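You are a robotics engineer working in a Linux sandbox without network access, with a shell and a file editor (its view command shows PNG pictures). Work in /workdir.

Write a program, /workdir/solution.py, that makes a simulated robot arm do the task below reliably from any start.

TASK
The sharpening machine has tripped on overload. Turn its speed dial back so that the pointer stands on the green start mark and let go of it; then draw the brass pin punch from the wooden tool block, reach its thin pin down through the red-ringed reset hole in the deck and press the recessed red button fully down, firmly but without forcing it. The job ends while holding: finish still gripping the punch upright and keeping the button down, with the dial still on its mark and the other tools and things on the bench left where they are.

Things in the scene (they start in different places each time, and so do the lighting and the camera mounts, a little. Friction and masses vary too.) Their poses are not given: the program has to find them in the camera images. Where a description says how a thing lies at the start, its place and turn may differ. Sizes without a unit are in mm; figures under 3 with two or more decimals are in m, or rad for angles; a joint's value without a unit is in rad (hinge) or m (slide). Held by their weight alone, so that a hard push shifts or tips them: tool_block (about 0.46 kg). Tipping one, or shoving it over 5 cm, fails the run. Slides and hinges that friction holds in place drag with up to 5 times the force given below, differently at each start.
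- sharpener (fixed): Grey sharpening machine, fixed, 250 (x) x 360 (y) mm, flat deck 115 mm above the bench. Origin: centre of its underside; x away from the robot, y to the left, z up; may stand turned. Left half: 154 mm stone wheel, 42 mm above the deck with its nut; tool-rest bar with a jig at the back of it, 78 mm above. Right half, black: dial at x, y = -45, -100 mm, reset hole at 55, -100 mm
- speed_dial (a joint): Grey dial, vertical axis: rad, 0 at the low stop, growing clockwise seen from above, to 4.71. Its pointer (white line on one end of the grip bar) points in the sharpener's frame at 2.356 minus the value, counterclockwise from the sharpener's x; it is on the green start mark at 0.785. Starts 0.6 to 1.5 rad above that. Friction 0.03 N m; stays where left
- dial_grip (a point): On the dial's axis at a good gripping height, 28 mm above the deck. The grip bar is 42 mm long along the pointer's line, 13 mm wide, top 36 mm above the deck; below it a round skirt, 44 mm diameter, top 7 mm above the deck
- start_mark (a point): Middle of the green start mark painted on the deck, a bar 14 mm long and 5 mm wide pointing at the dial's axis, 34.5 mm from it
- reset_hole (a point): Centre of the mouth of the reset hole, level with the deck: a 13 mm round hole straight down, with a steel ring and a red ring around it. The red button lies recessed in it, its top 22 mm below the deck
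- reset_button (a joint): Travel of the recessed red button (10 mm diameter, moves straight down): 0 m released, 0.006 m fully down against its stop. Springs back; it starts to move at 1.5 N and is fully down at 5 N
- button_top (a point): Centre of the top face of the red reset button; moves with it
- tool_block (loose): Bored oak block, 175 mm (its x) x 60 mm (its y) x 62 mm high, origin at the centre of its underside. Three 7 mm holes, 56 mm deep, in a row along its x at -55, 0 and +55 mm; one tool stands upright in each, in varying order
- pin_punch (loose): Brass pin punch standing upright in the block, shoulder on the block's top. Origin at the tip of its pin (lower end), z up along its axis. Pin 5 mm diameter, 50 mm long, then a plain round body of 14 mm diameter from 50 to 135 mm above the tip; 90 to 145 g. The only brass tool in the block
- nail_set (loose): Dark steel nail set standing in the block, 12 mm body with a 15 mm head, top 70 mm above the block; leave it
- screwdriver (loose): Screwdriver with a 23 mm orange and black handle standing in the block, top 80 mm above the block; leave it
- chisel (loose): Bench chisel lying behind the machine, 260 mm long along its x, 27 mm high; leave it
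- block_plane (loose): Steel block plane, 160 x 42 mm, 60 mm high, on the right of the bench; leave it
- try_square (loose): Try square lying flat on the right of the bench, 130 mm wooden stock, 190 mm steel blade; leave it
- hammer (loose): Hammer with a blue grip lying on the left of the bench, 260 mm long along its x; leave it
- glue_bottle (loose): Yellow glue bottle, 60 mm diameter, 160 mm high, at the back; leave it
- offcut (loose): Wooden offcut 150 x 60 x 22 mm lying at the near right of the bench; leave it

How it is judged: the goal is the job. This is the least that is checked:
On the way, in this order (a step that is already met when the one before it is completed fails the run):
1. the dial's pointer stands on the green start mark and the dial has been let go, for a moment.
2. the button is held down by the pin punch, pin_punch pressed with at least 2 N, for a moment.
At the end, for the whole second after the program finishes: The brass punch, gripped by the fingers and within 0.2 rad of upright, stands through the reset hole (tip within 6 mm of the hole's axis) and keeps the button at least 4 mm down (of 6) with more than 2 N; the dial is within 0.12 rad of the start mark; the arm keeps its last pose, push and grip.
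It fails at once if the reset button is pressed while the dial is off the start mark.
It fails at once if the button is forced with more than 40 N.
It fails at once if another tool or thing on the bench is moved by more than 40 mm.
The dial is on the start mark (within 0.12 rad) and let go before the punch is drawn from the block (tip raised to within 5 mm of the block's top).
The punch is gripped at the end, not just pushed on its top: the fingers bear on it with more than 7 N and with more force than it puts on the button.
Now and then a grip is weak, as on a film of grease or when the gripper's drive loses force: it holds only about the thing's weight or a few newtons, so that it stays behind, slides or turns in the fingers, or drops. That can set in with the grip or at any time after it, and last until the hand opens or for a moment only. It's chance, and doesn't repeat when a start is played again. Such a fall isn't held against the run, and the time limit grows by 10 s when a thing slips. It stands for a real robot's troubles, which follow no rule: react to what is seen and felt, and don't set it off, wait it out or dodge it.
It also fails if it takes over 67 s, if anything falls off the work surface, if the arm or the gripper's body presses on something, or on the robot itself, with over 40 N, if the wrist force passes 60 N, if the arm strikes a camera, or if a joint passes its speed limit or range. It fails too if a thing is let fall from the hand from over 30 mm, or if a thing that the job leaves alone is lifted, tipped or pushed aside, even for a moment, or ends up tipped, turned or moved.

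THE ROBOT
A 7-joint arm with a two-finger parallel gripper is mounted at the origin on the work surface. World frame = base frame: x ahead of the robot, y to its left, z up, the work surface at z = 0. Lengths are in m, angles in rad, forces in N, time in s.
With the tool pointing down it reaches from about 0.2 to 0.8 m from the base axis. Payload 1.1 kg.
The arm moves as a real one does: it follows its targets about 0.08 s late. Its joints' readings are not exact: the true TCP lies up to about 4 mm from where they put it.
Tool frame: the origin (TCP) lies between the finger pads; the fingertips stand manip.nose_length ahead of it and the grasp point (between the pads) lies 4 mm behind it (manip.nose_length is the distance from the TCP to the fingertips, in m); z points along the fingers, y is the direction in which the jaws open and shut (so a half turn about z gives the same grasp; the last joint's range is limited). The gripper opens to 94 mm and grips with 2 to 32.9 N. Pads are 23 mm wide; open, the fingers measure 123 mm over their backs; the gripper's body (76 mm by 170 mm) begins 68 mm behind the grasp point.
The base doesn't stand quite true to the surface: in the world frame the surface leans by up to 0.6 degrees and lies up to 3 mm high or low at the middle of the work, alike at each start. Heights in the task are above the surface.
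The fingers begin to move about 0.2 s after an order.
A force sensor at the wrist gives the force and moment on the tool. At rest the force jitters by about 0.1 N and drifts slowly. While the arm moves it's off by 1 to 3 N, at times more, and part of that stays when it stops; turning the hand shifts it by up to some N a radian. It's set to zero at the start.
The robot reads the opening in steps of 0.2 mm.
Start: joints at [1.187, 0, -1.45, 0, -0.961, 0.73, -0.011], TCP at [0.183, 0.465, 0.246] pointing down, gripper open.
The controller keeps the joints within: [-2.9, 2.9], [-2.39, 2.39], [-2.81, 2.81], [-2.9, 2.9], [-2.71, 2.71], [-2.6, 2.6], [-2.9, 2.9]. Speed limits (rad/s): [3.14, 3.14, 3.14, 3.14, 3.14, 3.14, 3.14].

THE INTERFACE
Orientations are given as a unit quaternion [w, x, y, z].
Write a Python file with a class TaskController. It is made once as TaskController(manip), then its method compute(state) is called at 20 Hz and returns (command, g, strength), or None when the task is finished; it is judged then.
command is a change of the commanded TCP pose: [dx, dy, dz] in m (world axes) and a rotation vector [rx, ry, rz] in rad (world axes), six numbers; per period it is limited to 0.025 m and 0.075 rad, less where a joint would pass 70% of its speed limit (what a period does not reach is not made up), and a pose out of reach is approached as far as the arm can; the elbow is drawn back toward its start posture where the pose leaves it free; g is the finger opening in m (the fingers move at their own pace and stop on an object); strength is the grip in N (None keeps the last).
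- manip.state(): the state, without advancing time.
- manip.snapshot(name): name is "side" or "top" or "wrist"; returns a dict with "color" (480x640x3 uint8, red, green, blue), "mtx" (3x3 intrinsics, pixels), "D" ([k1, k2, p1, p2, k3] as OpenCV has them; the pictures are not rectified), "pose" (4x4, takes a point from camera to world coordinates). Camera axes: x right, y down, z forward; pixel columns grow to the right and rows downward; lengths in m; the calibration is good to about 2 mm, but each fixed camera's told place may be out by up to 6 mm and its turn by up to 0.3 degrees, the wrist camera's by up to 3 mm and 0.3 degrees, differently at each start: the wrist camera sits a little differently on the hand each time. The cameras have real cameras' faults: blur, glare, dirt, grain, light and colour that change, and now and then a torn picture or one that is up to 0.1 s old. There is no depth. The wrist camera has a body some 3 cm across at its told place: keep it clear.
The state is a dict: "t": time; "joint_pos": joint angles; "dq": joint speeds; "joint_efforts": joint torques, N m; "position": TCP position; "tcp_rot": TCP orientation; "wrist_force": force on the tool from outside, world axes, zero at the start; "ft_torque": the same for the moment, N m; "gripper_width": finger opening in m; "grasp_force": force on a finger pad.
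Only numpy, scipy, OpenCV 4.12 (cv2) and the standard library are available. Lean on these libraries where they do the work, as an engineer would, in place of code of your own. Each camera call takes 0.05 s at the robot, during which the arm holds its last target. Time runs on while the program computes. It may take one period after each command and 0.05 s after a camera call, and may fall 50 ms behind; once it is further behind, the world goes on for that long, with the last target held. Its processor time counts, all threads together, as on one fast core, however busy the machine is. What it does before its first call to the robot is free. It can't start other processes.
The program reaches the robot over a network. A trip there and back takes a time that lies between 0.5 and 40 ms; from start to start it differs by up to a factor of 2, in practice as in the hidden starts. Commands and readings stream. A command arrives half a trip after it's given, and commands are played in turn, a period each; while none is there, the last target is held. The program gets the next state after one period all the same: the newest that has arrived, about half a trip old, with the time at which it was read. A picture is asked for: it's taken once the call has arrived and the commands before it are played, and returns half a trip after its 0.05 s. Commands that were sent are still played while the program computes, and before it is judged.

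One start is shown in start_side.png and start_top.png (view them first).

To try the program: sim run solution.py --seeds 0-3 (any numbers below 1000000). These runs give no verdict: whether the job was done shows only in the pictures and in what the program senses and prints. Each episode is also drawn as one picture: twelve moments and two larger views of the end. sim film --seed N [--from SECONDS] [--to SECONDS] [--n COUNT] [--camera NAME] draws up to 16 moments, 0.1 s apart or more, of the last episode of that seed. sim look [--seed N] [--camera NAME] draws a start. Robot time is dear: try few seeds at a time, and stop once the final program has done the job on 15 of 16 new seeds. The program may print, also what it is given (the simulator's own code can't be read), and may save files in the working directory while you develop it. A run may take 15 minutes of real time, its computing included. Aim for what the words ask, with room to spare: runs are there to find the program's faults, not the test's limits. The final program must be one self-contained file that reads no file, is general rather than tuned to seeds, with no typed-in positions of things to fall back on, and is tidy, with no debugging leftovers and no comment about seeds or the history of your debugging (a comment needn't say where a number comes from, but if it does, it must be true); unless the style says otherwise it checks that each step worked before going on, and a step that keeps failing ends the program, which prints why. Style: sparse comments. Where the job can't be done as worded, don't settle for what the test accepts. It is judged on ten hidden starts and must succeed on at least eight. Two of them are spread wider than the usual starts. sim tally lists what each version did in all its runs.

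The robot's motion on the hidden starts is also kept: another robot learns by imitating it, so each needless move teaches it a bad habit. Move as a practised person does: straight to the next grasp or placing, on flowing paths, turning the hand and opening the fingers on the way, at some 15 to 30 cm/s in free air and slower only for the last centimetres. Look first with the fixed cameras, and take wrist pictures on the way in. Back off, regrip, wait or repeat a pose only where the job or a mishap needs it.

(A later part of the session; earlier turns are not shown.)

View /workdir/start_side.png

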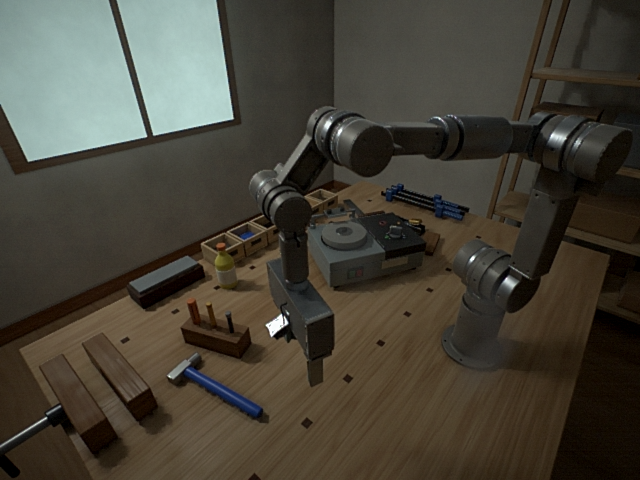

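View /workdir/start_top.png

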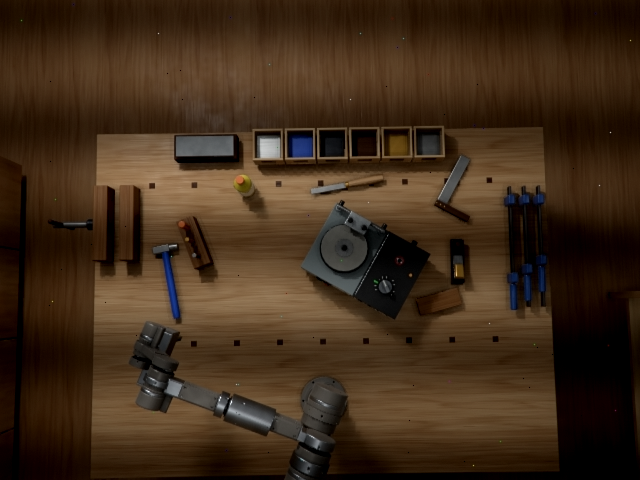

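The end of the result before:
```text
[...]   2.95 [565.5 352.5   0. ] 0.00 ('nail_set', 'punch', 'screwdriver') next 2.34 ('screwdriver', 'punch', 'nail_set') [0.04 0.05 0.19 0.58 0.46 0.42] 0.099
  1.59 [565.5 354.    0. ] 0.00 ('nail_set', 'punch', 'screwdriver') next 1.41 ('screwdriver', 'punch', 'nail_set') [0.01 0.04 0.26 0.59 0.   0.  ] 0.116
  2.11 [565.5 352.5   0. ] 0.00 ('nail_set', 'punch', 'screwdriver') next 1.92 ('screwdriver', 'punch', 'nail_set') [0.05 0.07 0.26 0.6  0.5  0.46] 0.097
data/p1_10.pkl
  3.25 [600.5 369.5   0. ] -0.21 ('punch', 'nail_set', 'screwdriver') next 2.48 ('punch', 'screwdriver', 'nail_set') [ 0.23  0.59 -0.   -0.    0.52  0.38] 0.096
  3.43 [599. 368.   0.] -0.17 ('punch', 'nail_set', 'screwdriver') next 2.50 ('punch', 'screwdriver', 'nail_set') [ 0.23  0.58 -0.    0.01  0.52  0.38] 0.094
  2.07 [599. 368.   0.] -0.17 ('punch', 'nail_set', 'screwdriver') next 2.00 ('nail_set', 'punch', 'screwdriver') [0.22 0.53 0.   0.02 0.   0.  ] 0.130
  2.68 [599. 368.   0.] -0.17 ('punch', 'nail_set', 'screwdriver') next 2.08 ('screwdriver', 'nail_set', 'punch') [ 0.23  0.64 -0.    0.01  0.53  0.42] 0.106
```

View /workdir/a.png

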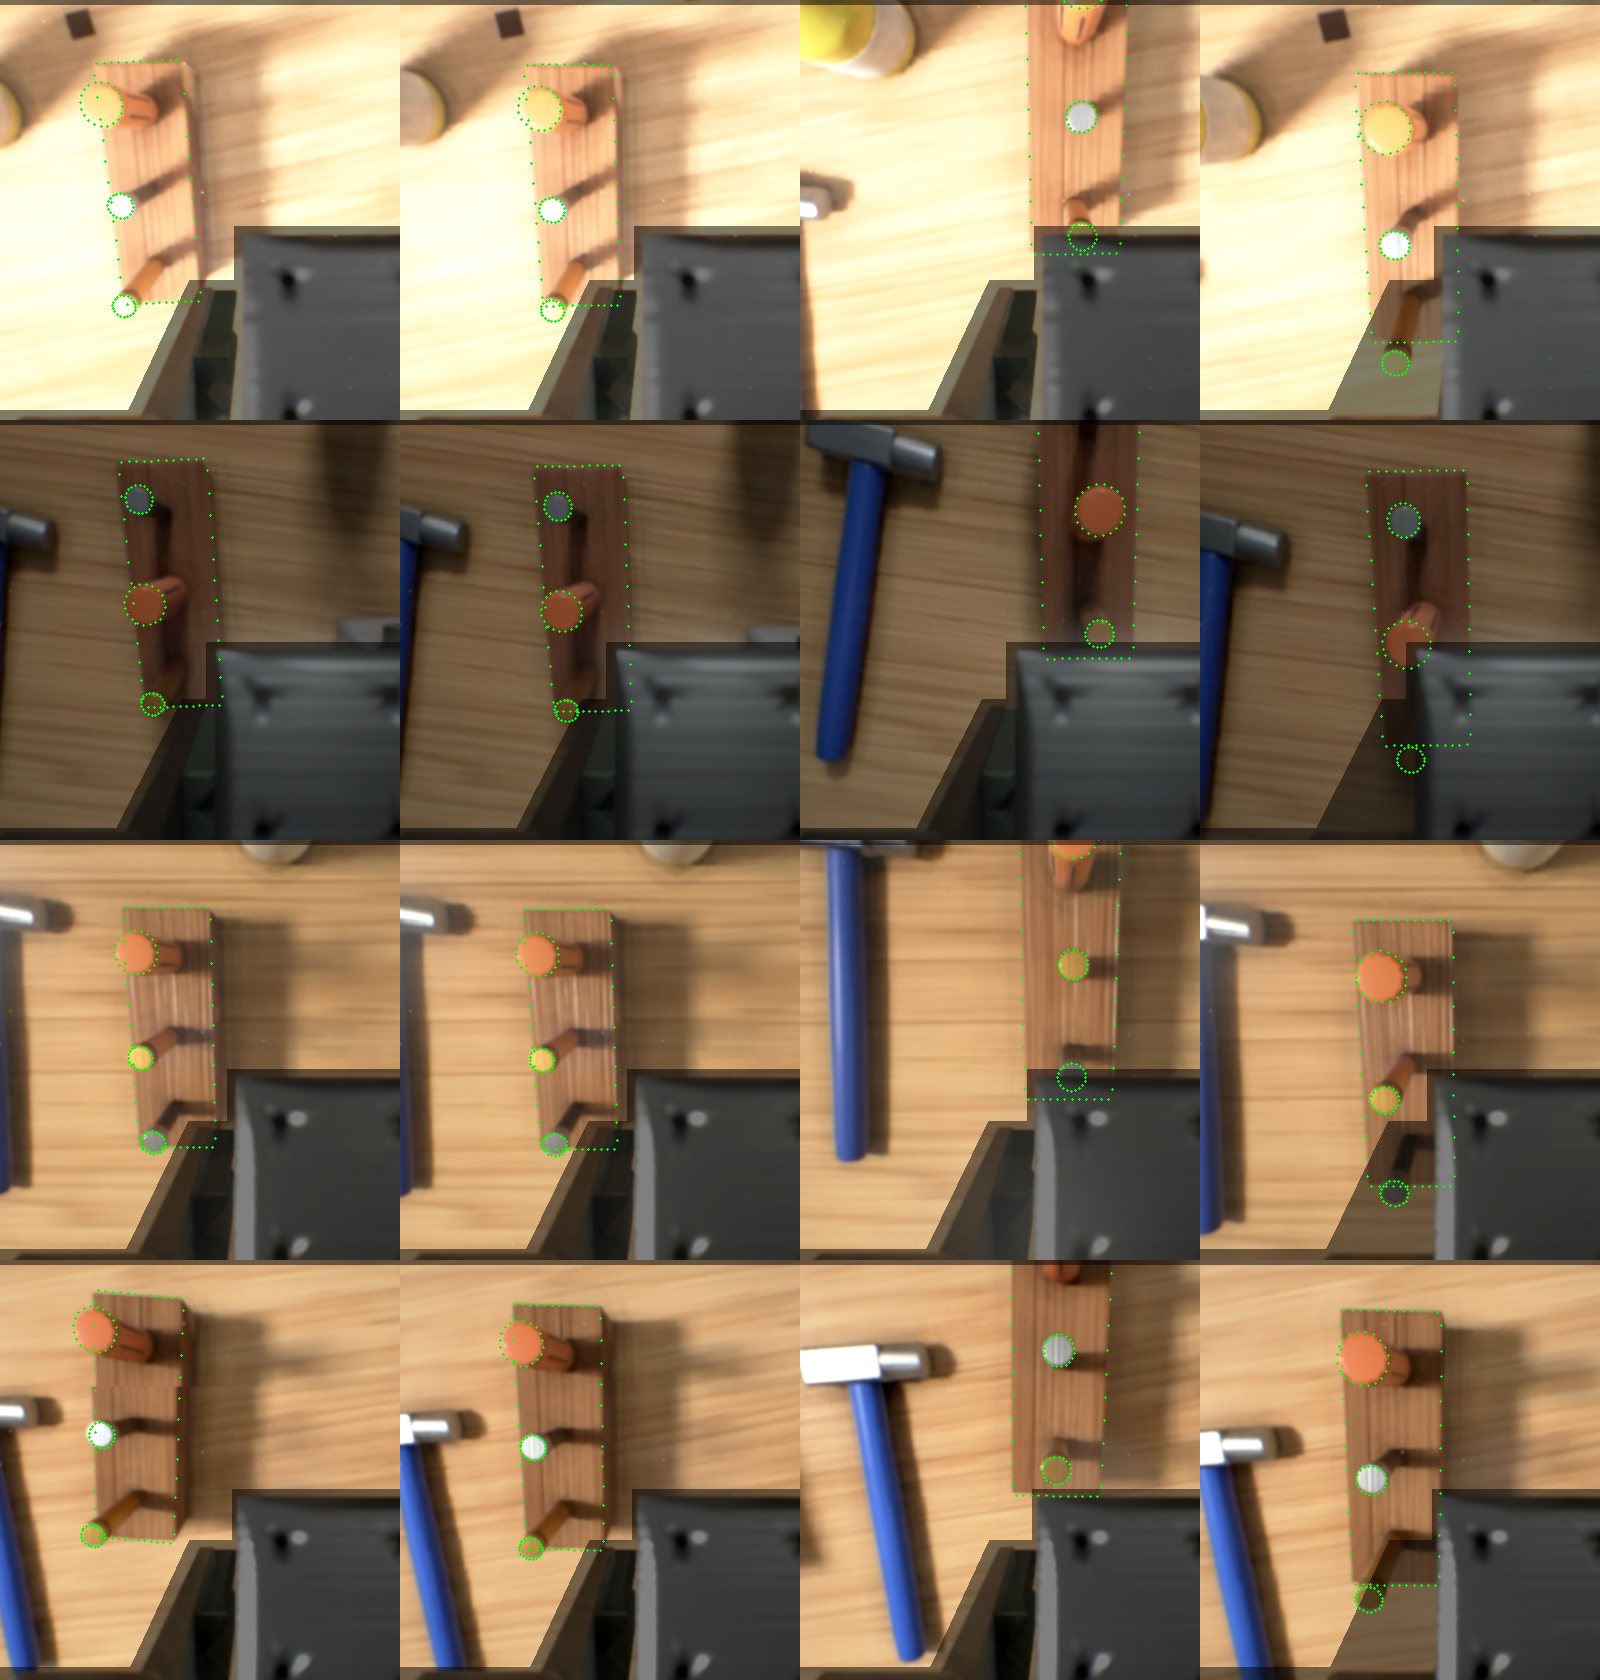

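```bash
cd /workdir; python3 - <<'E'
s=open('vis.py').read()
def cut(s,a,b):
    i=s.index(a);j=s.index(b,i) if b else len(s);return s[:i]+s[j:]
s=cut(s,'def paint_maps','def ring_kernel');s=cut(s,'    def slide','    def plan');s=cut(s,'def colours','def block_outline');s=cut(s,'def top_colour',None)
s=s.replace("from scipy.interpolate import PchipInterpolator\nfrom scipy.optimize import least_squares\n","from scipy.interpolate import BSpline\n")
s=s.replace("return best, score.max()","return best if score.max() > 0.35 else None")
s=s.replace("yaws[j]), score[i, j], np.sort(score.max(1))[-2]","yaws[j]) if score[i, j] > 5 else None")
s=s.replace("""    redness = [blur(colours(view)[0], 1.0) for view in (side, top)]
""","")
s=s.replace("""        red = [np.median(view.sample(m, inside)) - np.median(view.sample(m, around)) for view, m in zip((side, top), redness)]
        found.append((score + 0.7 * above + np.clip(red, -0.15, 0.15).sum(), block, score, above, red))
    return sorted(found, key=lambda fit: -fit[0])""","""        redder = [view.tint(inside)[0] - view.tint(around)[0] for view in (side, top)]
        found.append((score + 0.7 * above + np.clip(redder, -0.15, 0.15).sum(), block))
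    score, block = max(found, key=lambda fit: fit[0])
    return block if score > 0.45 else None""")
s=s.replace("    def plan(",'''    def tint(self, points):
        """Redness and yellowness at the points, as log ratios that do not depend on brightness."""
        return np.median(-np.diff(np.log(self.sample(self.image, points) + 12.0)), axis=0)

    def plan(''').replace("def plan(self, image, chart, dz=0.0)","def plan(self, chart)").replace(" + up(dz) - self.eye"," - self.eye").replace("cv2.warpPerspective(image,","cv2.warpPerspective(self.image,").replace("view.plan(view.image, chart)","view.plan(chart)")
s=s.replace("""    return errors[best], contrast[best], seen""","""    return errors[best] if seen and contrast[best] > 6 else None""")
s+='''def fit_block(view, guess, order=None):
    """The block's frame and the order of its tools from a wrist picture; None if they are not clear."""
    edges = view.edges(1.5)
    shifts = level_shifts(0.027, 0.0018)
    if order is None:
        fits = []
        for yaw in guess.yaw + span(0.25, 0.05):
            block = Frame(guess.origin, yaw)
            face = view.outline_match(edges, face_outline(block), shifts)
            tops = {(slot, tool): view.outline_match(edges, top_outline(block, slot, tool), shifts)
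                    for slot in SLOTS for tool in TOPS}
            for tools in permutations(TOPS):
                score = 2 * face + sum(tops[place] for place in zip(SLOTS, tools))
                fits.append((score.max(), Frame(guess.origin + shifts[np.argmax(score)], yaw), tools))
        fits = sorted(fits, key=lambda fit: -fit[0])[:12]
        _, guess, order = max(fits, key=lambda fit: fit[0] + colour_match(view, *fit[1:]))
    for half, step, swing in ((0.006, 0.0015, 0.02), (0.0015, 0.0005, 0.007)):
        shifts = grid(span(half, step), span(half, step), span(half, 1.5 * step))
        fits = []
        for yaw in guess.yaw + span(swing, swing):
            block = Frame(guess.origin, yaw)
            tops = [top_outline(block, *place) for place in zip(SLOTS, order)]
            score = view.outline_match(edges, joined([face_outline(block), *tops]), shifts)
            fits.append((score.max(), Frame(guess.origin + shifts[np.argmax(score)], yaw)))
        score, guess = max(fits, key=lambda fit: fit[0])
    return (guess, order) if score > 0.28 else None


def colour_match(view, block, order):
    """Reward for a punch yellower than the nail set and a screwdriver redder than the punch."""
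    tint = {tool: view.tint(circle(block([slot, 0, TOPS[tool][1]]), 0.003)[0]) for slot, tool in zip(SLOTS, order)}
    return np.clip([tint["punch"][1] - tint["nail_set"][1], tint["screwdriver"][0] - tint["punch"][0]], -0.4, 0.4).sum()
'''
open('vis.py','w').write(s)
E
cat > ctl.py <<'E'


PERIOD = 0.05
CRUISE = 0.30
LOOK_SPEED = 0.06
ACCELERATION = 0.9
TURN_RATE = 1.3
OPENING = 0.032
DIAL_GRIP = 25.0
PUNCH_GRIP = 32.9
PRESS_FORCE = 10.0
TRIES = 4


class Failure(Exception):
    """The job cannot go on."""


def hand_rotation(heading):
    """Fingers down, with the wrist camera's side facing along heading."""
    return Rotation.from_matrix(turn(heading) @ np.diag([-1.0, 1.0, -1.0]))


def timed_path(corners, swing, speeds, turn_part):
    """Positions, share of the swing done and speed, for each period along a rounded path through the corners."""
    degree = min(2, len(corners) - 1)
    knots = np.r_[[0] * degree, np.linspace(0, 1, len(corners) - degree + 1), [1] * degree]
    points = BSpline(knots, np.array(corners), degree)(np.linspace(0, 1, 200))
    steps = np.diff(points, axis=0)
    ds = np.linalg.norm(steps, axis=1) + 1e-9
    s = np.r_[0, np.cumsum(ds)]
    u = np.minimum(s / (turn_part * s[-1]), 1)
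    share = u * u * (3 - 2 * u)
    bend = np.r_[0, np.linalg.norm(np.diff(steps / ds[:, None], axis=0), axis=1) / ds[1:], 0]
    first, top, last = speeds
    limit = np.minimum(np.sqrt(ACCELERATION / (bend + 1e-6)), TURN_RATE / (np.abs(swing * np.gradient(share, s)) + 1e-6))
    limit = np.minimum(limit, top) ** 2
    limit[0], limit[-1] = first ** 2, last ** 2
    speed = np.sqrt(np.min(limit + 2 * ACCELERATION * np.abs(s - s[:, None]), axis=1))
    t = np.r_[0, np.cumsum(2 * ds / (speed[1:] + speed[:-1]))]
    ticks = np.linspace(0, t[-1], int(np.ceil(t[-1] / PERIOD)) + 1)[1:]
    columns = np.c_[points, share, speed].T
    return np.array([np.interp(ticks, t, column) for column in columns]).T


class TaskController:
    def __init__(self, manip):
        self.manip = manip
        self.job = self.run()
        self.opening, self.strength = OPENING, DIAL_GRIP
        self.speed = 0.0

    def compute(self, state):
        self.state = state
        try:
            return next(self.job, None)
        except Failure as failure:
            print(f"Stopped: {failure}")
            return None

    def run(self):
        self.target = np.array(self.state["position"])
        self.rotation = Rotation.from_quat(self.state["tcp_rot"], scalar_first=True)
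        self.heading = np.arctan2(*-self.rotation.as_matrix()[1::-1, 0])
        self.survey()
        yield from self.set_dial()
        yield from self.draw_punch()
        yield from self.carry()
        yield from self.press()

    # Motion

    def step(self, target=None, heading=None):
        target = self.target if target is None else np.array(target)
        self.heading = self.heading if heading is None else heading
        rotation = hand_rotation(self.heading)
        command = np.r_[target - self.target, (rotation * self.rotation.inv()).as_rotvec()]
        self.target, self.rotation = target, rotation
        self.speed = np.linalg.norm(command[:3]) / PERIOD
        return command, self.opening, self.strength

    def wait(self, seconds, until=lambda: False):
        for _ in range(round(seconds / PERIOD)):
            if until():
                return True
            yield self.step()
        return False

    def glide(self, corners, heading=None, speed=CRUISE, end_speed=0.0, turn_part=1.0, until=lambda: False):
        """Follow a rounded path; True if it was cut short by until."""
        start = self.heading
        swing = 0.0 if heading is None else heading - start
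        for *point, share, _ in timed_path([self.target, *corners], swing, (self.speed, speed, end_speed), turn_part):
            if until():
                return True
            yield self.step(point, start + share * swing)
        return False

    def force(self):
        return np.array(self.state["wrist_force"])

    # Looking

    def wrist_view(self):
        return View(self.manip.snapshot("wrist"), self.camera_shift)

    def survey(self):
        for _ in range(TRIES):
            self.top = View(self.manip.snapshot("top"))
            self.machine = find_machine(self.top)
            self.camera_shift = camera_shift(self.manip.snapshot("wrist"))
            if self.machine is not None and self.camera_shift is not None:
                return
        raise Failure("the sharpener is not in the top picture" if self.machine is None else "the wrist picture is unusable")

    def look(self, measure, toward):
        """Take wrist pictures while creeping on, until two measure the same point; a single one may be torn or stale."""
        points = []
        for count in range(6):
            point = measure(self.wrist_view())
            if point is not None:
                if any(np.linalg.norm((point - other) * [1, 1, 0.5]) < 0.0015 for other in points):
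                    return True
                points.append(point)
            way = toward - self.target
            for _ in range(2):
                yield self.step(self.target + (count == 0) * way / np.linalg.norm(way) * LOOK_SPEED * PERIOD)
        return False

    def measure_machine(self, view):
        machine = fit_machine(view, self.machine)
        if machine is None:
            return None
        self.machine, self.dial_error = machine, pointer_error(view, machine)
        return machine(HOLE)

    def measure_block(self, view):
        fit = fit_block(view, self.block, self.order)
        if fit is None:
            self.order = None
            return None
        self.block, self.order = fit
        return self.punch_foot()

    def punch_foot(self):
        return self.block([SLOTS[self.order.index("punch")], 0, 0])

    # The dial

    def set_dial(self):
        heading = self.machine.yaw + 0.8
        lookout = self.machine(DIAL) - 0.04 * ahead(heading) + up(0.14)
        back = (self.target - lookout) / np.linalg.norm(self.target - lookout)
        yield from self.glide([lookout + 0.05 * back + up(0.03), lookout], heading, end_speed=LOOK_SPEED)
        if not (yield from self.look(self.measure_machine, self.machine(DIAL))):
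            raise Failure("the wrist camera does not find the start mark and the reset hole")
        self.block = None
        for _ in range(TRIES):
            yield from self.turn_dial()
            if (yield from self.check_dial()):
                return
        raise Failure("the dial does not stay on its start mark")

    def turn_dial(self):
        dial = self.machine(DIAL)
        on_mark = self.machine.yaw + np.pi / 2
        heading = on_mark - (1.05 if self.dial_error is None else self.dial_error)
        yield from self.glide([dial + up(0.085), dial + up(0.055), dial + up(0.024)], heading, speed=0.2, turn_part=0.7)
        self.opening, self.strength = 0.0, DIAL_GRIP
        yield self.step()
        if self.block is None:
            self.block = find_block(View(self.manip.snapshot("side")), self.top)
        yield from self.wait(1.0, lambda: self.state["grasp_force"] > 0.6 * DIAL_GRIP)
        count = max(6, int(np.ceil(1.5 * abs(on_mark - heading) / TURN_RATE / PERIOD)))
        for u in np.linspace(0, 1, count + 1)[1:]:
            yield self.step(heading=heading + (on_mark - heading) * u * u * (3 - 2 * u))
        self.opening = OPENING
        yield from self.wait(1.0, lambda: self.state["gripper_width"] > 0.017)

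    def check_dial(self):
        dial = self.machine(DIAL)
        lookout = dial + up(0.115) + 0.045 * ahead(self.machine.yaw)
        yield from self.glide([dial + up(0.05), dial + up(0.085), lookout], end_speed=0.1)
        self.dial_error = pointer_error(self.wrist_view(), self.machine)
        return self.dial_error is not None and abs(self.dial_error) < 0.08

    # The punch

    def draw_punch(self):
        self.order = None
        lookout = self.block([-0.045, -0.07, 0.23])
        yield from self.glide([(self.target + lookout) / 2 + up(0.02), lookout], self.block.yaw, end_speed=LOOK_SPEED)
        if not (yield from self.look(self.measure_block, self.block([0, 0, 0.18]))):
            raise Failure("the wrist camera does not find the tools in the block")
        foot = self.punch_foot()
        height = 0.108
        yield from self.glide([foot + up(0.195), foot + up(0.165), foot + up(height)], self.block.yaw, speed=0.2, turn_part=0.6)
        self.opening, self.strength = 0.0, PUNCH_GRIP
        yield from self.wait(1.2, lambda: self.state["grasp_force"] > 0.8 * PUNCH_GRIP)
        self.reach = height - 0.012

    def carry(self):
        foot, hole = self.target * [1, 1, 0], self.machine(HOLE)
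        yield from self.glide([foot + up(0.15)], speed=0.15, end_speed=0.15)
        yield from self.glide([foot + up(0.20), foot + up(0.32), hole * [1, 1, 0] + up(0.32), hole + up(self.reach + 0.025)], end_speed=0.04)

    def press(self):
        for _ in range(3):
            yield self.step(self.target - up(0.04 * PERIOD))
        zero = self.force()[2]
        floor = self.machine(HOLE)[2] + self.reach - 0.04
        while self.force()[2] - zero < 2 and self.target[2] > floor:
            yield self.step(self.target - up(0.02 * PERIOD))
        for _ in range(50):
            yield self.step(self.target - up(np.clip(PRESS_FORCE - self.force()[2] + zero, -8, 8) * 0.0005 * PERIOD))
E
cat > dev.py <<'E'


import pickle as _p, os as _os, time as _t
_Base=TaskController
class _M:
    def __init__(s,m,o): s.m=m;s.o=o;s.nose_length=m.nose_length
    def state(s): return s.m.state()
    def snapshot(s,n):
        d=s.m.snapshot(n);s.o.pics.append(dict(d,name=n,tag=s.o.where(),st=s.o.state,cmd=(s.o.target,s.o.heading)));return d
class TaskController(_Base):
    def __init__(s,m):
        s.pics=[];s.log=[];s.last='';super().__init__(_M(m,s))
    def where(s):
        g=s.job;n=[]
        while g is not None and hasattr(g,'gi_code'): n.append(g.gi_code.co_name);g=g.gi_yieldfrom
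        return '/'.join(n[1:])
    def compute(s,st):
        try: c=super().compute(st)
        except Exception:
            import traceback;print(traceback.format_exc());c=None
        w=s.where();s.log.append((st,s.target,s.heading,w,s.opening))
        if c is None:
            m=getattr(s,'machine',None);k='%04d'%(abs(s.pics[0]['pose'][0,3]*1e6)%10000)
            print('key',k,'t %.1f'%st['t'],'shift',s.camera_shift,'dial',getattr(s,'dial_error',None),getattr(s,'order',None))
            _p.dump((s.pics,s.log,{a:(b.origin,b.yaw) if isinstance(b,Frame) else b for a,b in vars(s).items() if isinstance(b,(Frame,float,np.ndarray,tuple))}),open('/workdir/data/r_%s.pkl'%k,'wb'))
        return c
E
cat > mk.sh <<'E'
cat vis.py ctl.py > solution.py; cat solution.py dev.py > devrun.py
E
cat > lg.py <<'E'
import pickle,sys,numpy as np
from scipy.spatial.transform import Rotation as Rot
np.set_printoptions(precision=1,suppress=True,linewidth=200,floatmode='fixed')
pics,log,v=pickle.load(open('data/r_%s.pkl'%sys.argv[1],'rb'))
a,b=(float(x) for x in sys.argv[2:4]);n=int(sys.argv[4]) if len(sys.argv)>4 else 1
for st,p,h,w,g in log[::n]:
    if a<=st['t']<=b:
        R=Rot.from_quat(st['tcp_rot'],scalar_first=True).as_matrix()
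        print('%.2f'%st['t'],w[-26:],st['position']*1e3,(st['position']-p)*1e3,'%.3f'%(np.arctan2(-R[1,0],-R[0,0])-h),'F',st['wrist_force'],'w %.1f g %.1f'%(st['gripper_width']*1e3,st['grasp_force']))
E
sh mk.sh; sim run devrun.py --seeds 0
```

```text
seed 0: ran (15.83 s, 0.14 s of it while the program computed)
  peaks (forces smoothed over 0.04 s; joint_speed as a share of its limit): {'wrist_N': 7.69, 'joint_speed': 0.41}
  printed:
    Stopped: the dial does not stay on its start mark
    key 3643 t 14.4 shift [-0.0015  -0.00365  0.0004 ] dial 0.22000000000000086 None
seed 0 drawn, picture: /workdir/pics/film_18_0.png
1 run
```

```bash
cd /workdir; python3 lg.py 3643 3 10; python3 sheet.py data/r_3643.pkl a.png
```

View /workdir/a.png

```text
3.06 set_dial/look [ 380.0 -237.2  255.0] [-3.6  1.1  5.7] -0.000 F [ 0.6 -0.5 -0.1] w 32.0 g 0.0
3.11 set_dial/turn_dial/glide [ 380.4 -237.8  254.8] [-5.0 -0.8  8.8] 0.001 F [0.6 0.1 0.2] w 32.0 g 0.0
3.25 set_dial/turn_dial/glide [ 383.0 -239.5  254.2] [-5.2 -4.4 13.2] 0.007 F [ 0.5 -0.2  0.2] w 32.0 g 0.0
3.30 set_dial/turn_dial/glide [ 383.6 -239.9  253.8] [-8.3 -7.5 19.5] 0.019 F [ 0.1 -0.1  0.5] w 32.0 g 0.0
3.35 set_dial/turn_dial/glide [ 384.9 -240.3  251.8] [-11.2 -10.9  25.5] 0.039 F [-0.3 -1.0  1.0] w 32.0 g 0.0
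3.40 set_dial/turn_dial/glide [ 387.3 -239.3  247.3] [-13.0 -12.9  29.1] 0.060 F [-0.4 -0.9  1.2] w 32.0 g 0.0
3.45 set_dial/turn_dial/glide [ 390.5 -237.0  240.5] [-13.8 -13.5  30.7] 0.078 F [-0.2 -0.4  1.2] w 32.0 g 0.0
3.50 set_dial/turn_dial/glide [ 394.3 -234.1  232.5] [-13.7 -13.2  31.2] 0.086 F [ 0.7  0.1 -0.4] w 32.0 g 0.0
3.55 set_dial/turn_dial/glide [ 398.3 -231.0  224.0] [-12.7 -12.2  31.1] 0.084 F [ 0.7 -0.9 -0.7] w 32.0 g 0.0
3.60 set_dial/turn_dial/glide [ 402.3 -228.0  215.4] [-10.3 -10.4  29.5] 0.070 F [-0.1  0.0 -0.8] w 32.0 g 0.0
3.65 set_dial/turn_dial/glide [ 406.1 -225.2  206.8] [-6.7 -7.8 26.7] 0.049 F [-0.0 -0.2 -0.4] w 32.0 g 0.0
3.70 set_dial/turn_dial/glide [ 409.2 -222.8  198.3] [-3.6 -5.4 25.9] 0.029 F [ 0.7 -0.5  0.1] w 32.0 g 0.0
3.75 set_dial/turn_dial/glide [ 411.2 -221.1  190.6] [-1.6 -3.7 27.6] 0.013 F [ 0.8  0.1 -0.5] w 32.0 g 0.0
3.80 set_dial/turn_dial/glide [ 412.1 -220.3  183.8] [-0.7 -2.9 30.0] 0.004 F [ 0.8 -0.3  0.5] w 32.0 g 0.0
3.85 set_dial/turn_dial/glide [ 412.7 -220.1  176.7] [-0.1 -2.7 30.2] -0.001 F [ 1.0 -0.3  0.7] w 32.0 g 0.0
3.90 set_dial/turn_dial/glide [ 413.2 -219.9  168.2] [ 0.4 -2.5 27.0] -0.003 F [ 0.7 -0.7 -0.2] w 32.0 g 0.0
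3.95 set_dial/turn_dial/glide [ 413.1 -219.1  158.8] [ 0.3 -1.7 20.7] -0.003 F [ 0.6  0.2 -0.4] w 32.0 g 0.0
4.00 set_dial/turn_dial/glide [ 412.5 -218.3  150.0] [-0.4 -0.8 13.0] -0.003 F [-0.2  0.2 -0.7] w 32.0 g 0.0
4.05 set_dial/turn_dial [ 411.9 -217.6  143.2] [-0.9 -0.2  6.2] -0.002 F [ 0.5 -0.2 -0.6] w 32.0 g 0.0
4.10 set_dial/turn_dial/wait [ 411.7 -217.2  139.0] [-1.1  0.2  1.9] -0.002 F [ 0.5 -0.4 -0.7] w 32.0 g 0.0
4.38 set_dial/turn_dial/wait [ 412.7 -216.9  137.1] [-0.2  0.6  0.1] -0.000 F [ 0.4 -0.2 -0.0] w 20.9 g 0.0
4.43 set_dial/turn_dial [ 413.1 -217.3  137.1] [0.3 0.1 0.1] -0.005 F [-2.1 -4.5  1.4] w 13.3 g 23.9
4.48 set_dial/turn_dial [ 413.2 -217.2  137.2] [0.4 0.2 0.1] -0.021 F [ 0.7 -1.7 -0.5] w 13.0 g 24.6
4.53 set_dial/turn_dial [ 413.2 -217.2  137.2] [0.4 0.2 0.1] -0.045 F [ 0.7 -1.6 -0.8] w 13.0 g 24.6
4.58 set_dial/turn_dial [ 413.2 -217.2  137.2] [0.4 0.2 0.1] -0.074 F [ 0.5 -2.0 -0.8] w 13.0 g 24.7
4.63 set_dial/turn_dial [ 413.1 -217.2  137.2] [0.3 0.2 0.1] -0.101 F [-0.7 -2.9 -0.6] w 12.8 g 24.9
4.68 set_dial/turn_dial [ 413.1 -217.2  137.2] [0.3 0.2 0.1] -0.125 F [-1.3 -3.5 -0.2] w 12.8 g 24.9
4.73 set_dial/turn_dial [ 413.1 -217.2  137.2] [0.3 0.2 0.1] -0.147 F [-0.9 -3.0 -0.0] w 12.8 g 24.9
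4.78 set_dial/turn_dial [ 413.1 -217.2  137.2] [0.3 0.2 0.1] -0.165 F [-1.5 -2.9 -0.4] w 12.8 g 24.9
4.83 set_dial/turn_dial [ 413.1 -217.2  137.2] [0.3 0.2 0.1] -0.180 F [-1.3 -2.4 -0.4] w 12.8 g 24.9
4.88 set_dial/turn_dial [ 413.1 -217.2  137.2] [0.3 0.2 0.1] -0.192 F [-1.4 -2.5  0.4] w 12.8 g 24.9
4.93 set_dial/turn_dial [ 413.1 -217.2  137.2] [0.3 0.2 0.1] -0.201 F [-1.4 -1.3  0.4] w 12.8 g 24.9
4.98 set_dial/turn_dial [ 413.1 -217.2  137.2] [0.3 0.2 0.1] -0.206 F [-1.5 -1.6  0.8] w 12.8 g 24.9
5.03 set_dial/turn_dial [ 413.1 -217.2  137.2] [0.2 0.3 0.1] -0.209 F [-2.1 -1.5  0.3] w 12.8 g 24.9
5.08 set_dial/turn_dial [ 413.0 -217.2  137.2] [0.2 0.3 0.1] -0.208 F [-2.7 -1.2  0.2] w 12.8 g 24.9
5.13 set_dial/turn_dial [ 413.0 -217.1  137.2] [0.2 0.3 0.1] -0.204 F [-3.4 -1.4 -0.2] w 12.8 g 24.9
5.18 set_dial/turn_dial [ 413.0 -217.1  137.2] [0.2 0.3 0.1] -0.198 F [-2.7 -2.1  0.3] w 12.8 g 24.9
5.23 set_dial/turn_dial [ 413.0 -217.1  137.2] [0.2 0.3 0.1] -0.187 F [-2.7 -1.6  0.8] w 12.8 g 24.9
5.28 set_dial/turn_dial [ 412.9 -217.1  137.2] [0.1 0.3 0.1] -0.174 F [-2.3 -1.7  0.2] w 12.8 g 24.9
5.33 set_dial/turn_dial [ 412.9 -217.1  137.1] [0.1 0.3 0.1] -0.158 F [-2.9 -1.3  0.4] w 12.8 g 24.9
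5.38 set_dial/turn_dial [ 412.9 -217.1  137.2] [0.1 0.3 0.1] -0.138 F [-2.7 -1.3  0.3] w 12.8 g 24.9
5.43 set_dial/turn_dial [ 412.9 -217.1  137.2] [0.1 0.3 0.1] -0.116 F [-3.0 -1.6  0.3] w 12.8 g 24.9
5.48 set_dial/turn_dial [ 412.9 -217.1  137.2] [0.1 0.3 0.1] -0.090 F [-3.3 -1.9  0.6] w 12.8 g 24.9
5.53 set_dial/turn_dial [ 412.8 -217.1  137.2] [0.0 0.3 0.1] -0.061 F [-2.7 -2.0  0.5] w 12.8 g 24.9
5.58 set_dial/turn_dial/wait [ 412.8 -217.1  137.2] [0.0 0.3 0.1] -0.035 F [-3.1 -1.9  0.4] w 12.8 g 24.9
5.63 set_dial/turn_dial/wait [ 412.8 -217.1  137.2] [0.0 0.3 0.1] -0.017 F [-3.3 -1.7  0.3] w 12.8 g 24.9
5.68 set_dial/turn_dial/wait [ 412.8 -217.1  137.2] [0.0 0.3 0.1] -0.008 F [-2.1 -2.3 -0.1] w 12.8 g 24.9
5.73 set_dial/turn_dial/wait [ 412.8 -217.1  137.2] [0.0 0.3 0.1] -0.004 F [-1.7 -2.7 -0.5] w 12.8 g 24.9
5.78 set_dial/turn_dial/wait [ 412.8 -217.1  137.2] [0.0 0.3 0.1] -0.002 F [-1.7 -2.8 -1.0] w 12.8 g 24.9
5.83 set_dial/turn_dial/wait [ 412.8 -216.9  137.2] [-0.0  0.5  0.1] -0.001 F [-0.8 -0.7 -0.9] w 13.3 g 0.7
5.88 set_dial/check_dial/glide [ 412.6 -216.7  137.2] [-0.2  0.7 -0.9] 0.000 F [-0.0  0.3  0.1] w 18.5 g 0.0
5.93 set_dial/check_dial/glide [ 412.6 -216.7  137.2] [-0.2  0.7 -3.9] 0.000 F [0.2 0.3 0.1] w 26.3 g 0.0
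5.98 set_dial/check_dial/glide [ 412.5 -216.7  137.2] [-0.3  0.7 -9.0] 0.000 F [-0.0  0.0  0.2] w 30.0 g 0.0
6.03 set_dial/check_dial/glide [ 412.1 -216.4  137.2] [ -0.8   1.0 -16.2] 0.000 F [-0.0 -0.1 -0.0] w 31.2 g 0.0
6.08 set_dial/check_dial/glide [ 411.7 -216.2  138.1] [ -1.1   1.2 -24.4] 0.000 F [-0.5  0.5 -0.8] w 31.7 g 0.0
6.13 set_dial/check_dial/glide [ 411.9 -216.4  141.1] [ -0.9   1.1 -30.6] 0.000 F [-0.4 -0.1 -1.1] w 32.0 g 0.0
6.18 set_dial/check_dial/glide [ 411.7 -216.2  147.0] [ -1.1   1.2 -31.9] 0.000 F [-0.5 -0.0 -0.5] w 32.0 g 0.0
6.23 set_dial/check_dial/glide [ 411.8 -216.3  155.8] [ -1.6   1.2 -28.8] 0.000 F [-1.1 -0.3 -0.5] w 32.0 g 0.0
6.28 set_dial/check_dial/glide [ 412.5 -216.7  166.2] [ -3.7   1.0 -25.0] 0.000 F [-1.3 -0.1  0.4] w 32.0 g 0.0
6.33 set_dial/check_dial/glide [ 413.6 -217.3  175.9] [ -8.1   1.0 -22.7] 0.000 F [-0.9 -0.5  1.2] w 32.0 g 0.0
6.38 set_dial/check_dial/glide [ 414.5 -217.7  183.9] [-15.2   1.4 -22.8] 0.000 F [-0.8 -0.6  0.2] w 32.0 g 0.0
6.43 set_dial/check_dial/glide [ 416.3 -217.7  191.4] [-22.4   2.2 -22.9] 0.002 F [-1.7  0.2 -1.2] w 32.0 g 0.0
6.48 set_dial/check_dial/glide [ 420.5 -218.1  200.5] [-26.0   2.6 -19.8] 0.001 F [-1.7 -0.3 -0.2] w 32.0 g 0.0
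6.53 set_dial/check_dial/glide [ 426.9 -218.5  209.6] [-26.0   2.8 -15.2] 0.001 F [-1.7 -0.7  0.3] w 32.0 g 0.0
6.58 set_dial/check_dial/glide [ 434.4 -219.0  217.8] [-23.2   2.7 -10.3] 0.001 F [-1.2 -0.4  0.2] w 32.0 g 0.0
6.63 set_dial/turn_dial/glide [ 442.8 -219.9  224.4] [-9.1  1.3  0.2] 0.007 F [-0.2 -0.1  0.4] w 32.0 g 0.0
6.78 set_dial/turn_dial/glide [ 457.8 -221.5  233.3] [13.3 -1.0 14.3] 0.029 F [ 0.2 -0.2  0.4] w 32.0 g 0.0
6.83 set_dial/turn_dial/glide [ 457.7 -221.4  232.7] [21.1 -1.6 19.9] 0.064 F [-0.1 -0.5  0.9] w 32.0 g 0.0
6.88 set_dial/turn_dial/glide [ 456.2 -220.6  229.9] [27.2 -1.6 23.4] 0.104 F [ 1.0 -0.5  1.8] w 32.0 g 0.0
6.93 set_dial/turn_dial/glide [ 452.1 -219.1  224.5] [30.3 -0.8 25.0] 0.134 F [ 0.8 -0.0  1.1] w 32.0 g 0.0
6.98 set_dial/turn_dial/glide [ 444.9 -217.4  218.2] [28.7  0.4 25.8] 0.143 F [0.4 0.2 0.6] w 32.0 g 0.0
7.03 set_dial/turn_dial/glide [ 436.8 -216.0  211.7] [23.6  1.5 25.5] 0.128 F [ 0.3 -0.6  0.5] w 32.0 g 0.0
7.08 set_dial/turn_dial/glide [ 429.5 -215.1  205.1] [16.7  2.3 24.1] 0.100 F [-0.3  0.2  0.5] w 32.0 g 0.0
7.13 set_dial/turn_dial/glide [ 423.3 -214.5  198.4] [10.5  2.9 24.5] 0.074 F [-1.2  0.4  0.8] w 32.0 g 0.0
7.18 set_dial/turn_dial/glide [ 419.1 -214.0  192.1] [ 6.3  3.5 27.4] 0.048 F [-1.0  0.5  0.4] w 32.0 g 0.0
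7.23 set_dial/turn_dial/glide [ 416.6 -213.4  186.2] [ 3.8  4.0 31.2] 0.030 F [-0.4  0.9  0.0] w 32.0 g 0.0
7.28 set_dial/turn_dial/glide [ 415.9 -213.4  180.4] [ 3.0  4.0 33.2] 0.018 F [-0.3  0.2  0.3] w 32.0 g 0.0
7.33 set_dial/turn_dial/glide [ 416.5 -214.4  173.5] [ 3.7  3.0 31.9] 0.012 F [ 0.4 -0.2  0.8] w 32.0 g 0.0
7.38 set_dial/turn_dial/glide [ 416.6 -215.1  164.4] [ 3.8  2.3 26.2] 0.009 F [0.0 0.2 0.5] w 32.0 g 0.0
7.43 set_dial/turn_dial/glide [ 415.5 -215.3  154.8] [ 2.7  2.1 17.7] 0.007 F [-0.3  0.6 -0.4] w 32.0 g 0.0
7.48 set_dial/turn_dial [ 414.1 -215.3  146.6] [1.3 2.1 9.6] 0.005 F [-0.2  0.5 -0.8] w 32.0 g 0.0
7.53 set_dial/turn_dial/wait [ 413.2 -215.4  141.2] [0.3 2.0 4.1] 0.004 F [-0.0  0.4 -0.9] w 32.0 g 0.0
7.58 set_dial/turn_dial/wait [ 412.7 -215.7  138.5] [-0.1  1.7  1.5] 0.003 F [ 0.2  0.1 -0.8] w 32.0 g 0.0
7.63 set_dial/turn_dial/wait [ 412.9 -216.1  138.0] [0.0 1.3 0.9] 0.002 F [-0.1  0.1 -0.2] w 32.0 g 0.0
7.68 set_dial/turn_dial/wait [ 413.1 -216.5  138.0] [0.2 0.9 1.0] 0.001 F [-0.1  0.1  0.0] w 32.0 g 0.0
7.73 set_dial/turn_dial/wait [ 413.0 -216.8  138.1] [0.2 0.7 1.0] 0.001 F [0.0 0.3 0.1] w 31.7 g 0.0
7.78 set_dial/turn_dial/wait [ 413.0 -216.9  138.1] [0.2 0.5 1.0] 0.001 F [ 0.1  0.3 -0.1] w 26.3 g 0.0
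7.83 set_dial/turn_dial/wait [ 412.8 -216.9  138.1] [0.0 0.5 1.0] 0.001 F [-1.6  1.2  1.7] w 18.0 g 7.4
7.88 set_dial/turn_dial [ 413.1 -216.4  138.1] [0.3 1.0 1.0] -0.017 F [-0.7  4.3  2.6] w 13.0 g 24.8
7.93 set_dial/turn_dial [ 413.1 -216.4  138.1] [0.3 1.0 1.0] -0.062 F [-2.2  1.5  2.0] w 13.0 g 24.7
7.98 set_dial/turn_dial [ 413.1 -216.4  138.1] [0.3 1.0 1.0] -0.118 F [-2.5  1.2  2.1] w 13.0 g 24.7
8.03 set_dial/turn_dial [ 413.2 -216.3  138.1] [0.4 1.1 1.0] -0.160 F [-1.8  2.8  2.2] w 12.8 g 24.9
8.08 set_dial/turn_dial [ 413.1 -216.3  138.1] [0.3 1.1 1.0] -0.167 F [-2.3  3.4  3.0] w 12.8 g 24.9
8.13 set_dial/turn_dial [ 413.1 -216.3  138.1] [0.3 1.1 1.0] -0.135 F [-3.5  3.0  3.2] w 12.8 g 24.9
8.18 set_dial/turn_dial/wait [ 413.0 -216.3  138.1] [0.2 1.1 1.0] -0.083 F [-4.3  3.7  3.9] w 12.8 g 24.9
8.23 set_dial/turn_dial/wait [ 413.0 -216.3  138.1] [0.2 1.1 1.0] -0.041 F [-5.0  3.3  4.7] w 12.8 g 24.9
8.28 set_dial/turn_dial/wait [ 412.9 -216.3  138.1] [0.1 1.1 1.0] -0.018 F [-5.2  3.3  4.4] w 12.8 g 24.9
8.33 set_dial/turn_dial/wait [ 412.9 -216.3  138.1] [0.1 1.1 1.0] -0.009 F [-5.5  2.9  4.8] w 12.8 g 24.9
8.38 set_dial/turn_dial/wait [ 412.9 -216.3  138.1] [0.1 1.1 1.0] -0.006 F [-5.7  3.2  4.8] w 12.8 g 24.9
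8.43 set_dial/turn_dial/wait [ 413.0 -216.2  138.0] [0.1 1.2 1.0] -0.004 F [-5.1  4.4  2.6] w 13.3 g 2.0
8.48 set_dial/check_dial/glide [ 413.6 -216.6  138.1] [0.7 0.8 0.1] -0.002 F [0.5 0.3 0.6] w 18.5 g 0.0
8.53 set_dial/check_dial/glide [ 413.6 -216.6  138.2] [ 0.8  0.8 -3.0] -0.002 F [-0.0  0.2  0.3] w 26.3 g 0.0
8.58 set_dial/check_dial/glide [ 413.6 -216.6  138.1] [ 0.8  0.8 -8.1] -0.002 F [-0.3  0.1  0.0] w 30.0 g 0.0
8.63 set_dial/check_dial/glide [ 413.6 -216.6  138.1] [  0.8   0.8 -15.3] -0.001 F [-0.2 -0.1 -0.2] w 31.2 g 0.0
8.68 set_dial/check_dial/glide [ 412.9 -216.3  138.2] [  0.1   1.2 -24.4] -0.001 F [-0.5 -0.0 -0.9] w 31.7 g 0.0
8.73 set_dial/check_dial/glide [ 411.8 -215.6  139.9] [ -1.0   1.8 -31.8] -0.001 F [ 0.3  0.2 -0.7] w 32.0 g 0.0
8.78 set_dial/check_dial/glide [ 410.9 -215.2  145.0] [ -1.9   2.2 -33.9] -0.001 F [ 0.6  0.2 -1.4] w 32.0 g 0.0
8.83 set_dial/check_dial/glide [ 411.0 -215.2  153.7] [ -2.4   2.2 -30.9] -0.001 F [-0.6  0.3 -1.5] w 32.0 g 0.0
8.88 set_dial/check_dial/glide [ 412.1 -215.8  164.4] [ -4.2   2.0 -26.9] -0.000 F [-0.5  0.1 -0.3] w 32.0 g 0.0
8.93 set_dial/check_dial/glide [ 413.4 -216.5  174.5] [ -8.3   1.8 -24.1] -0.000 F [-1.4  0.0  0.9] w 32.0 g 0.0
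8.98 set_dial/check_dial/glide [ 414.5 -217.1  182.9] [-15.2   2.0 -23.8] -0.000 F [-0.7 -0.1  0.9] w 32.0 g 0.0
9.03 set_dial/check_dial/glide [ 416.0 -217.9  190.6] [-22.7   2.0 -23.7] -0.000 F [-1.1 -0.2  0.3] w 32.0 g 0.0
9.08 set_dial/check_dial/glide [ 419.5 -219.8  199.8] [-27.0   0.9 -20.5] -0.004 F [-1.9 -0.9  0.4] w 32.0 g 0.0
9.13 set_dial/check_dial/glide [ 425.3 -221.4  209.0] [-27.5  -0.1 -15.8] -0.007 F [-0.5 -0.5  0.7] w 32.0 g 0.0
9.18 set_dial/check_dial/glide [ 432.5 -222.6  217.2] [-25.1  -0.8 -10.9] -0.008 F [-0.5 -0.2  0.4] w 32.0 g 0.0
9.23 set_dial/turn_dial/glide [ 440.7 -223.9  223.8] [-11.2  -2.7  -0.4] -0.003 F [-0.1  0.1  0.1] w 32.0 g 0.0
9.38 set_dial/turn_dial/glide [ 455.7 -225.6  232.7] [11.1 -5.1 13.7] 0.019 F [ 0.4 -0.3  0.5] w 32.0 g 0.0
9.43 set_dial/turn_dial/glide [ 455.8 -225.0  232.2] [19.2 -5.3 19.3] 0.055 F [0.3 0.2 0.9] w 32.0 g 0.0
9.48 set_dial/turn_dial/glide [ 454.3 -224.2  229.5] [25.3 -5.2 23.0] 0.094 F [ 0.6 -0.4  1.3] w 32.0 g 0.0
9.53 set_dial/turn_dial/glide [ 450.5 -222.3  224.2] [28.7 -4.0 24.6] 0.126 F [1.3 0.0 0.1] w 32.0 g 0.0
9.58 set_dial/turn_dial/glide [ 443.6 -219.9  217.9] [27.4 -2.1 25.5] 0.136 F [0.7 0.3 0.2] w 32.0 g 0.0
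9.63 set_dial/turn_dial/glide [ 435.8 -218.1  211.4] [22.5 -0.6 25.2] 0.122 F [ 1.0 -0.4  0.5] w 32.0 g 0.0
9.68 set_dial/turn_dial/glide [ 428.5 -217.0  204.8] [15.7  0.5 23.8] 0.095 F [ 0.2 -0.1  0.6] w 32.0 g 0.0
9.73 set_dial/turn_dial/glide [ 422.4 -216.2  198.1] [ 9.6  1.2 24.2] 0.069 F [-0.6  0.0 -0.2] w 32.0 g 0.0
9.78 set_dial/turn_dial/glide [ 418.2 -215.6  191.8] [ 5.4  1.8 27.1] 0.043 F [-0.7  0.2 -0.1] w 32.0 g 0.0
9.83 set_dial/turn_dial/glide [ 415.8 -215.1  185.9] [ 2.9  2.3 30.9] 0.025 F [-0.3  0.3  0.5] w 32.0 g 0.0
9.88 set_dial/turn_dial/glide [ 415.0 -215.0  180.1] [ 2.2  2.4 32.9] 0.013 F [-0.8 -0.0  0.4] w 32.0 g 0.0
9.93 set_dial/turn_dial/glide [ 415.8 -215.7  173.2] [ 3.0  1.8 31.7] 0.008 F [-0.5  0.5  0.4] w 32.0 g 0.0
9.98 set_dial/turn_dial/glide [ 416.0 -216.1  164.2] [ 3.2  1.3 26.0] 0.005 F [-0.8  0.7 -0.2] w 32.0 g 0.0
```

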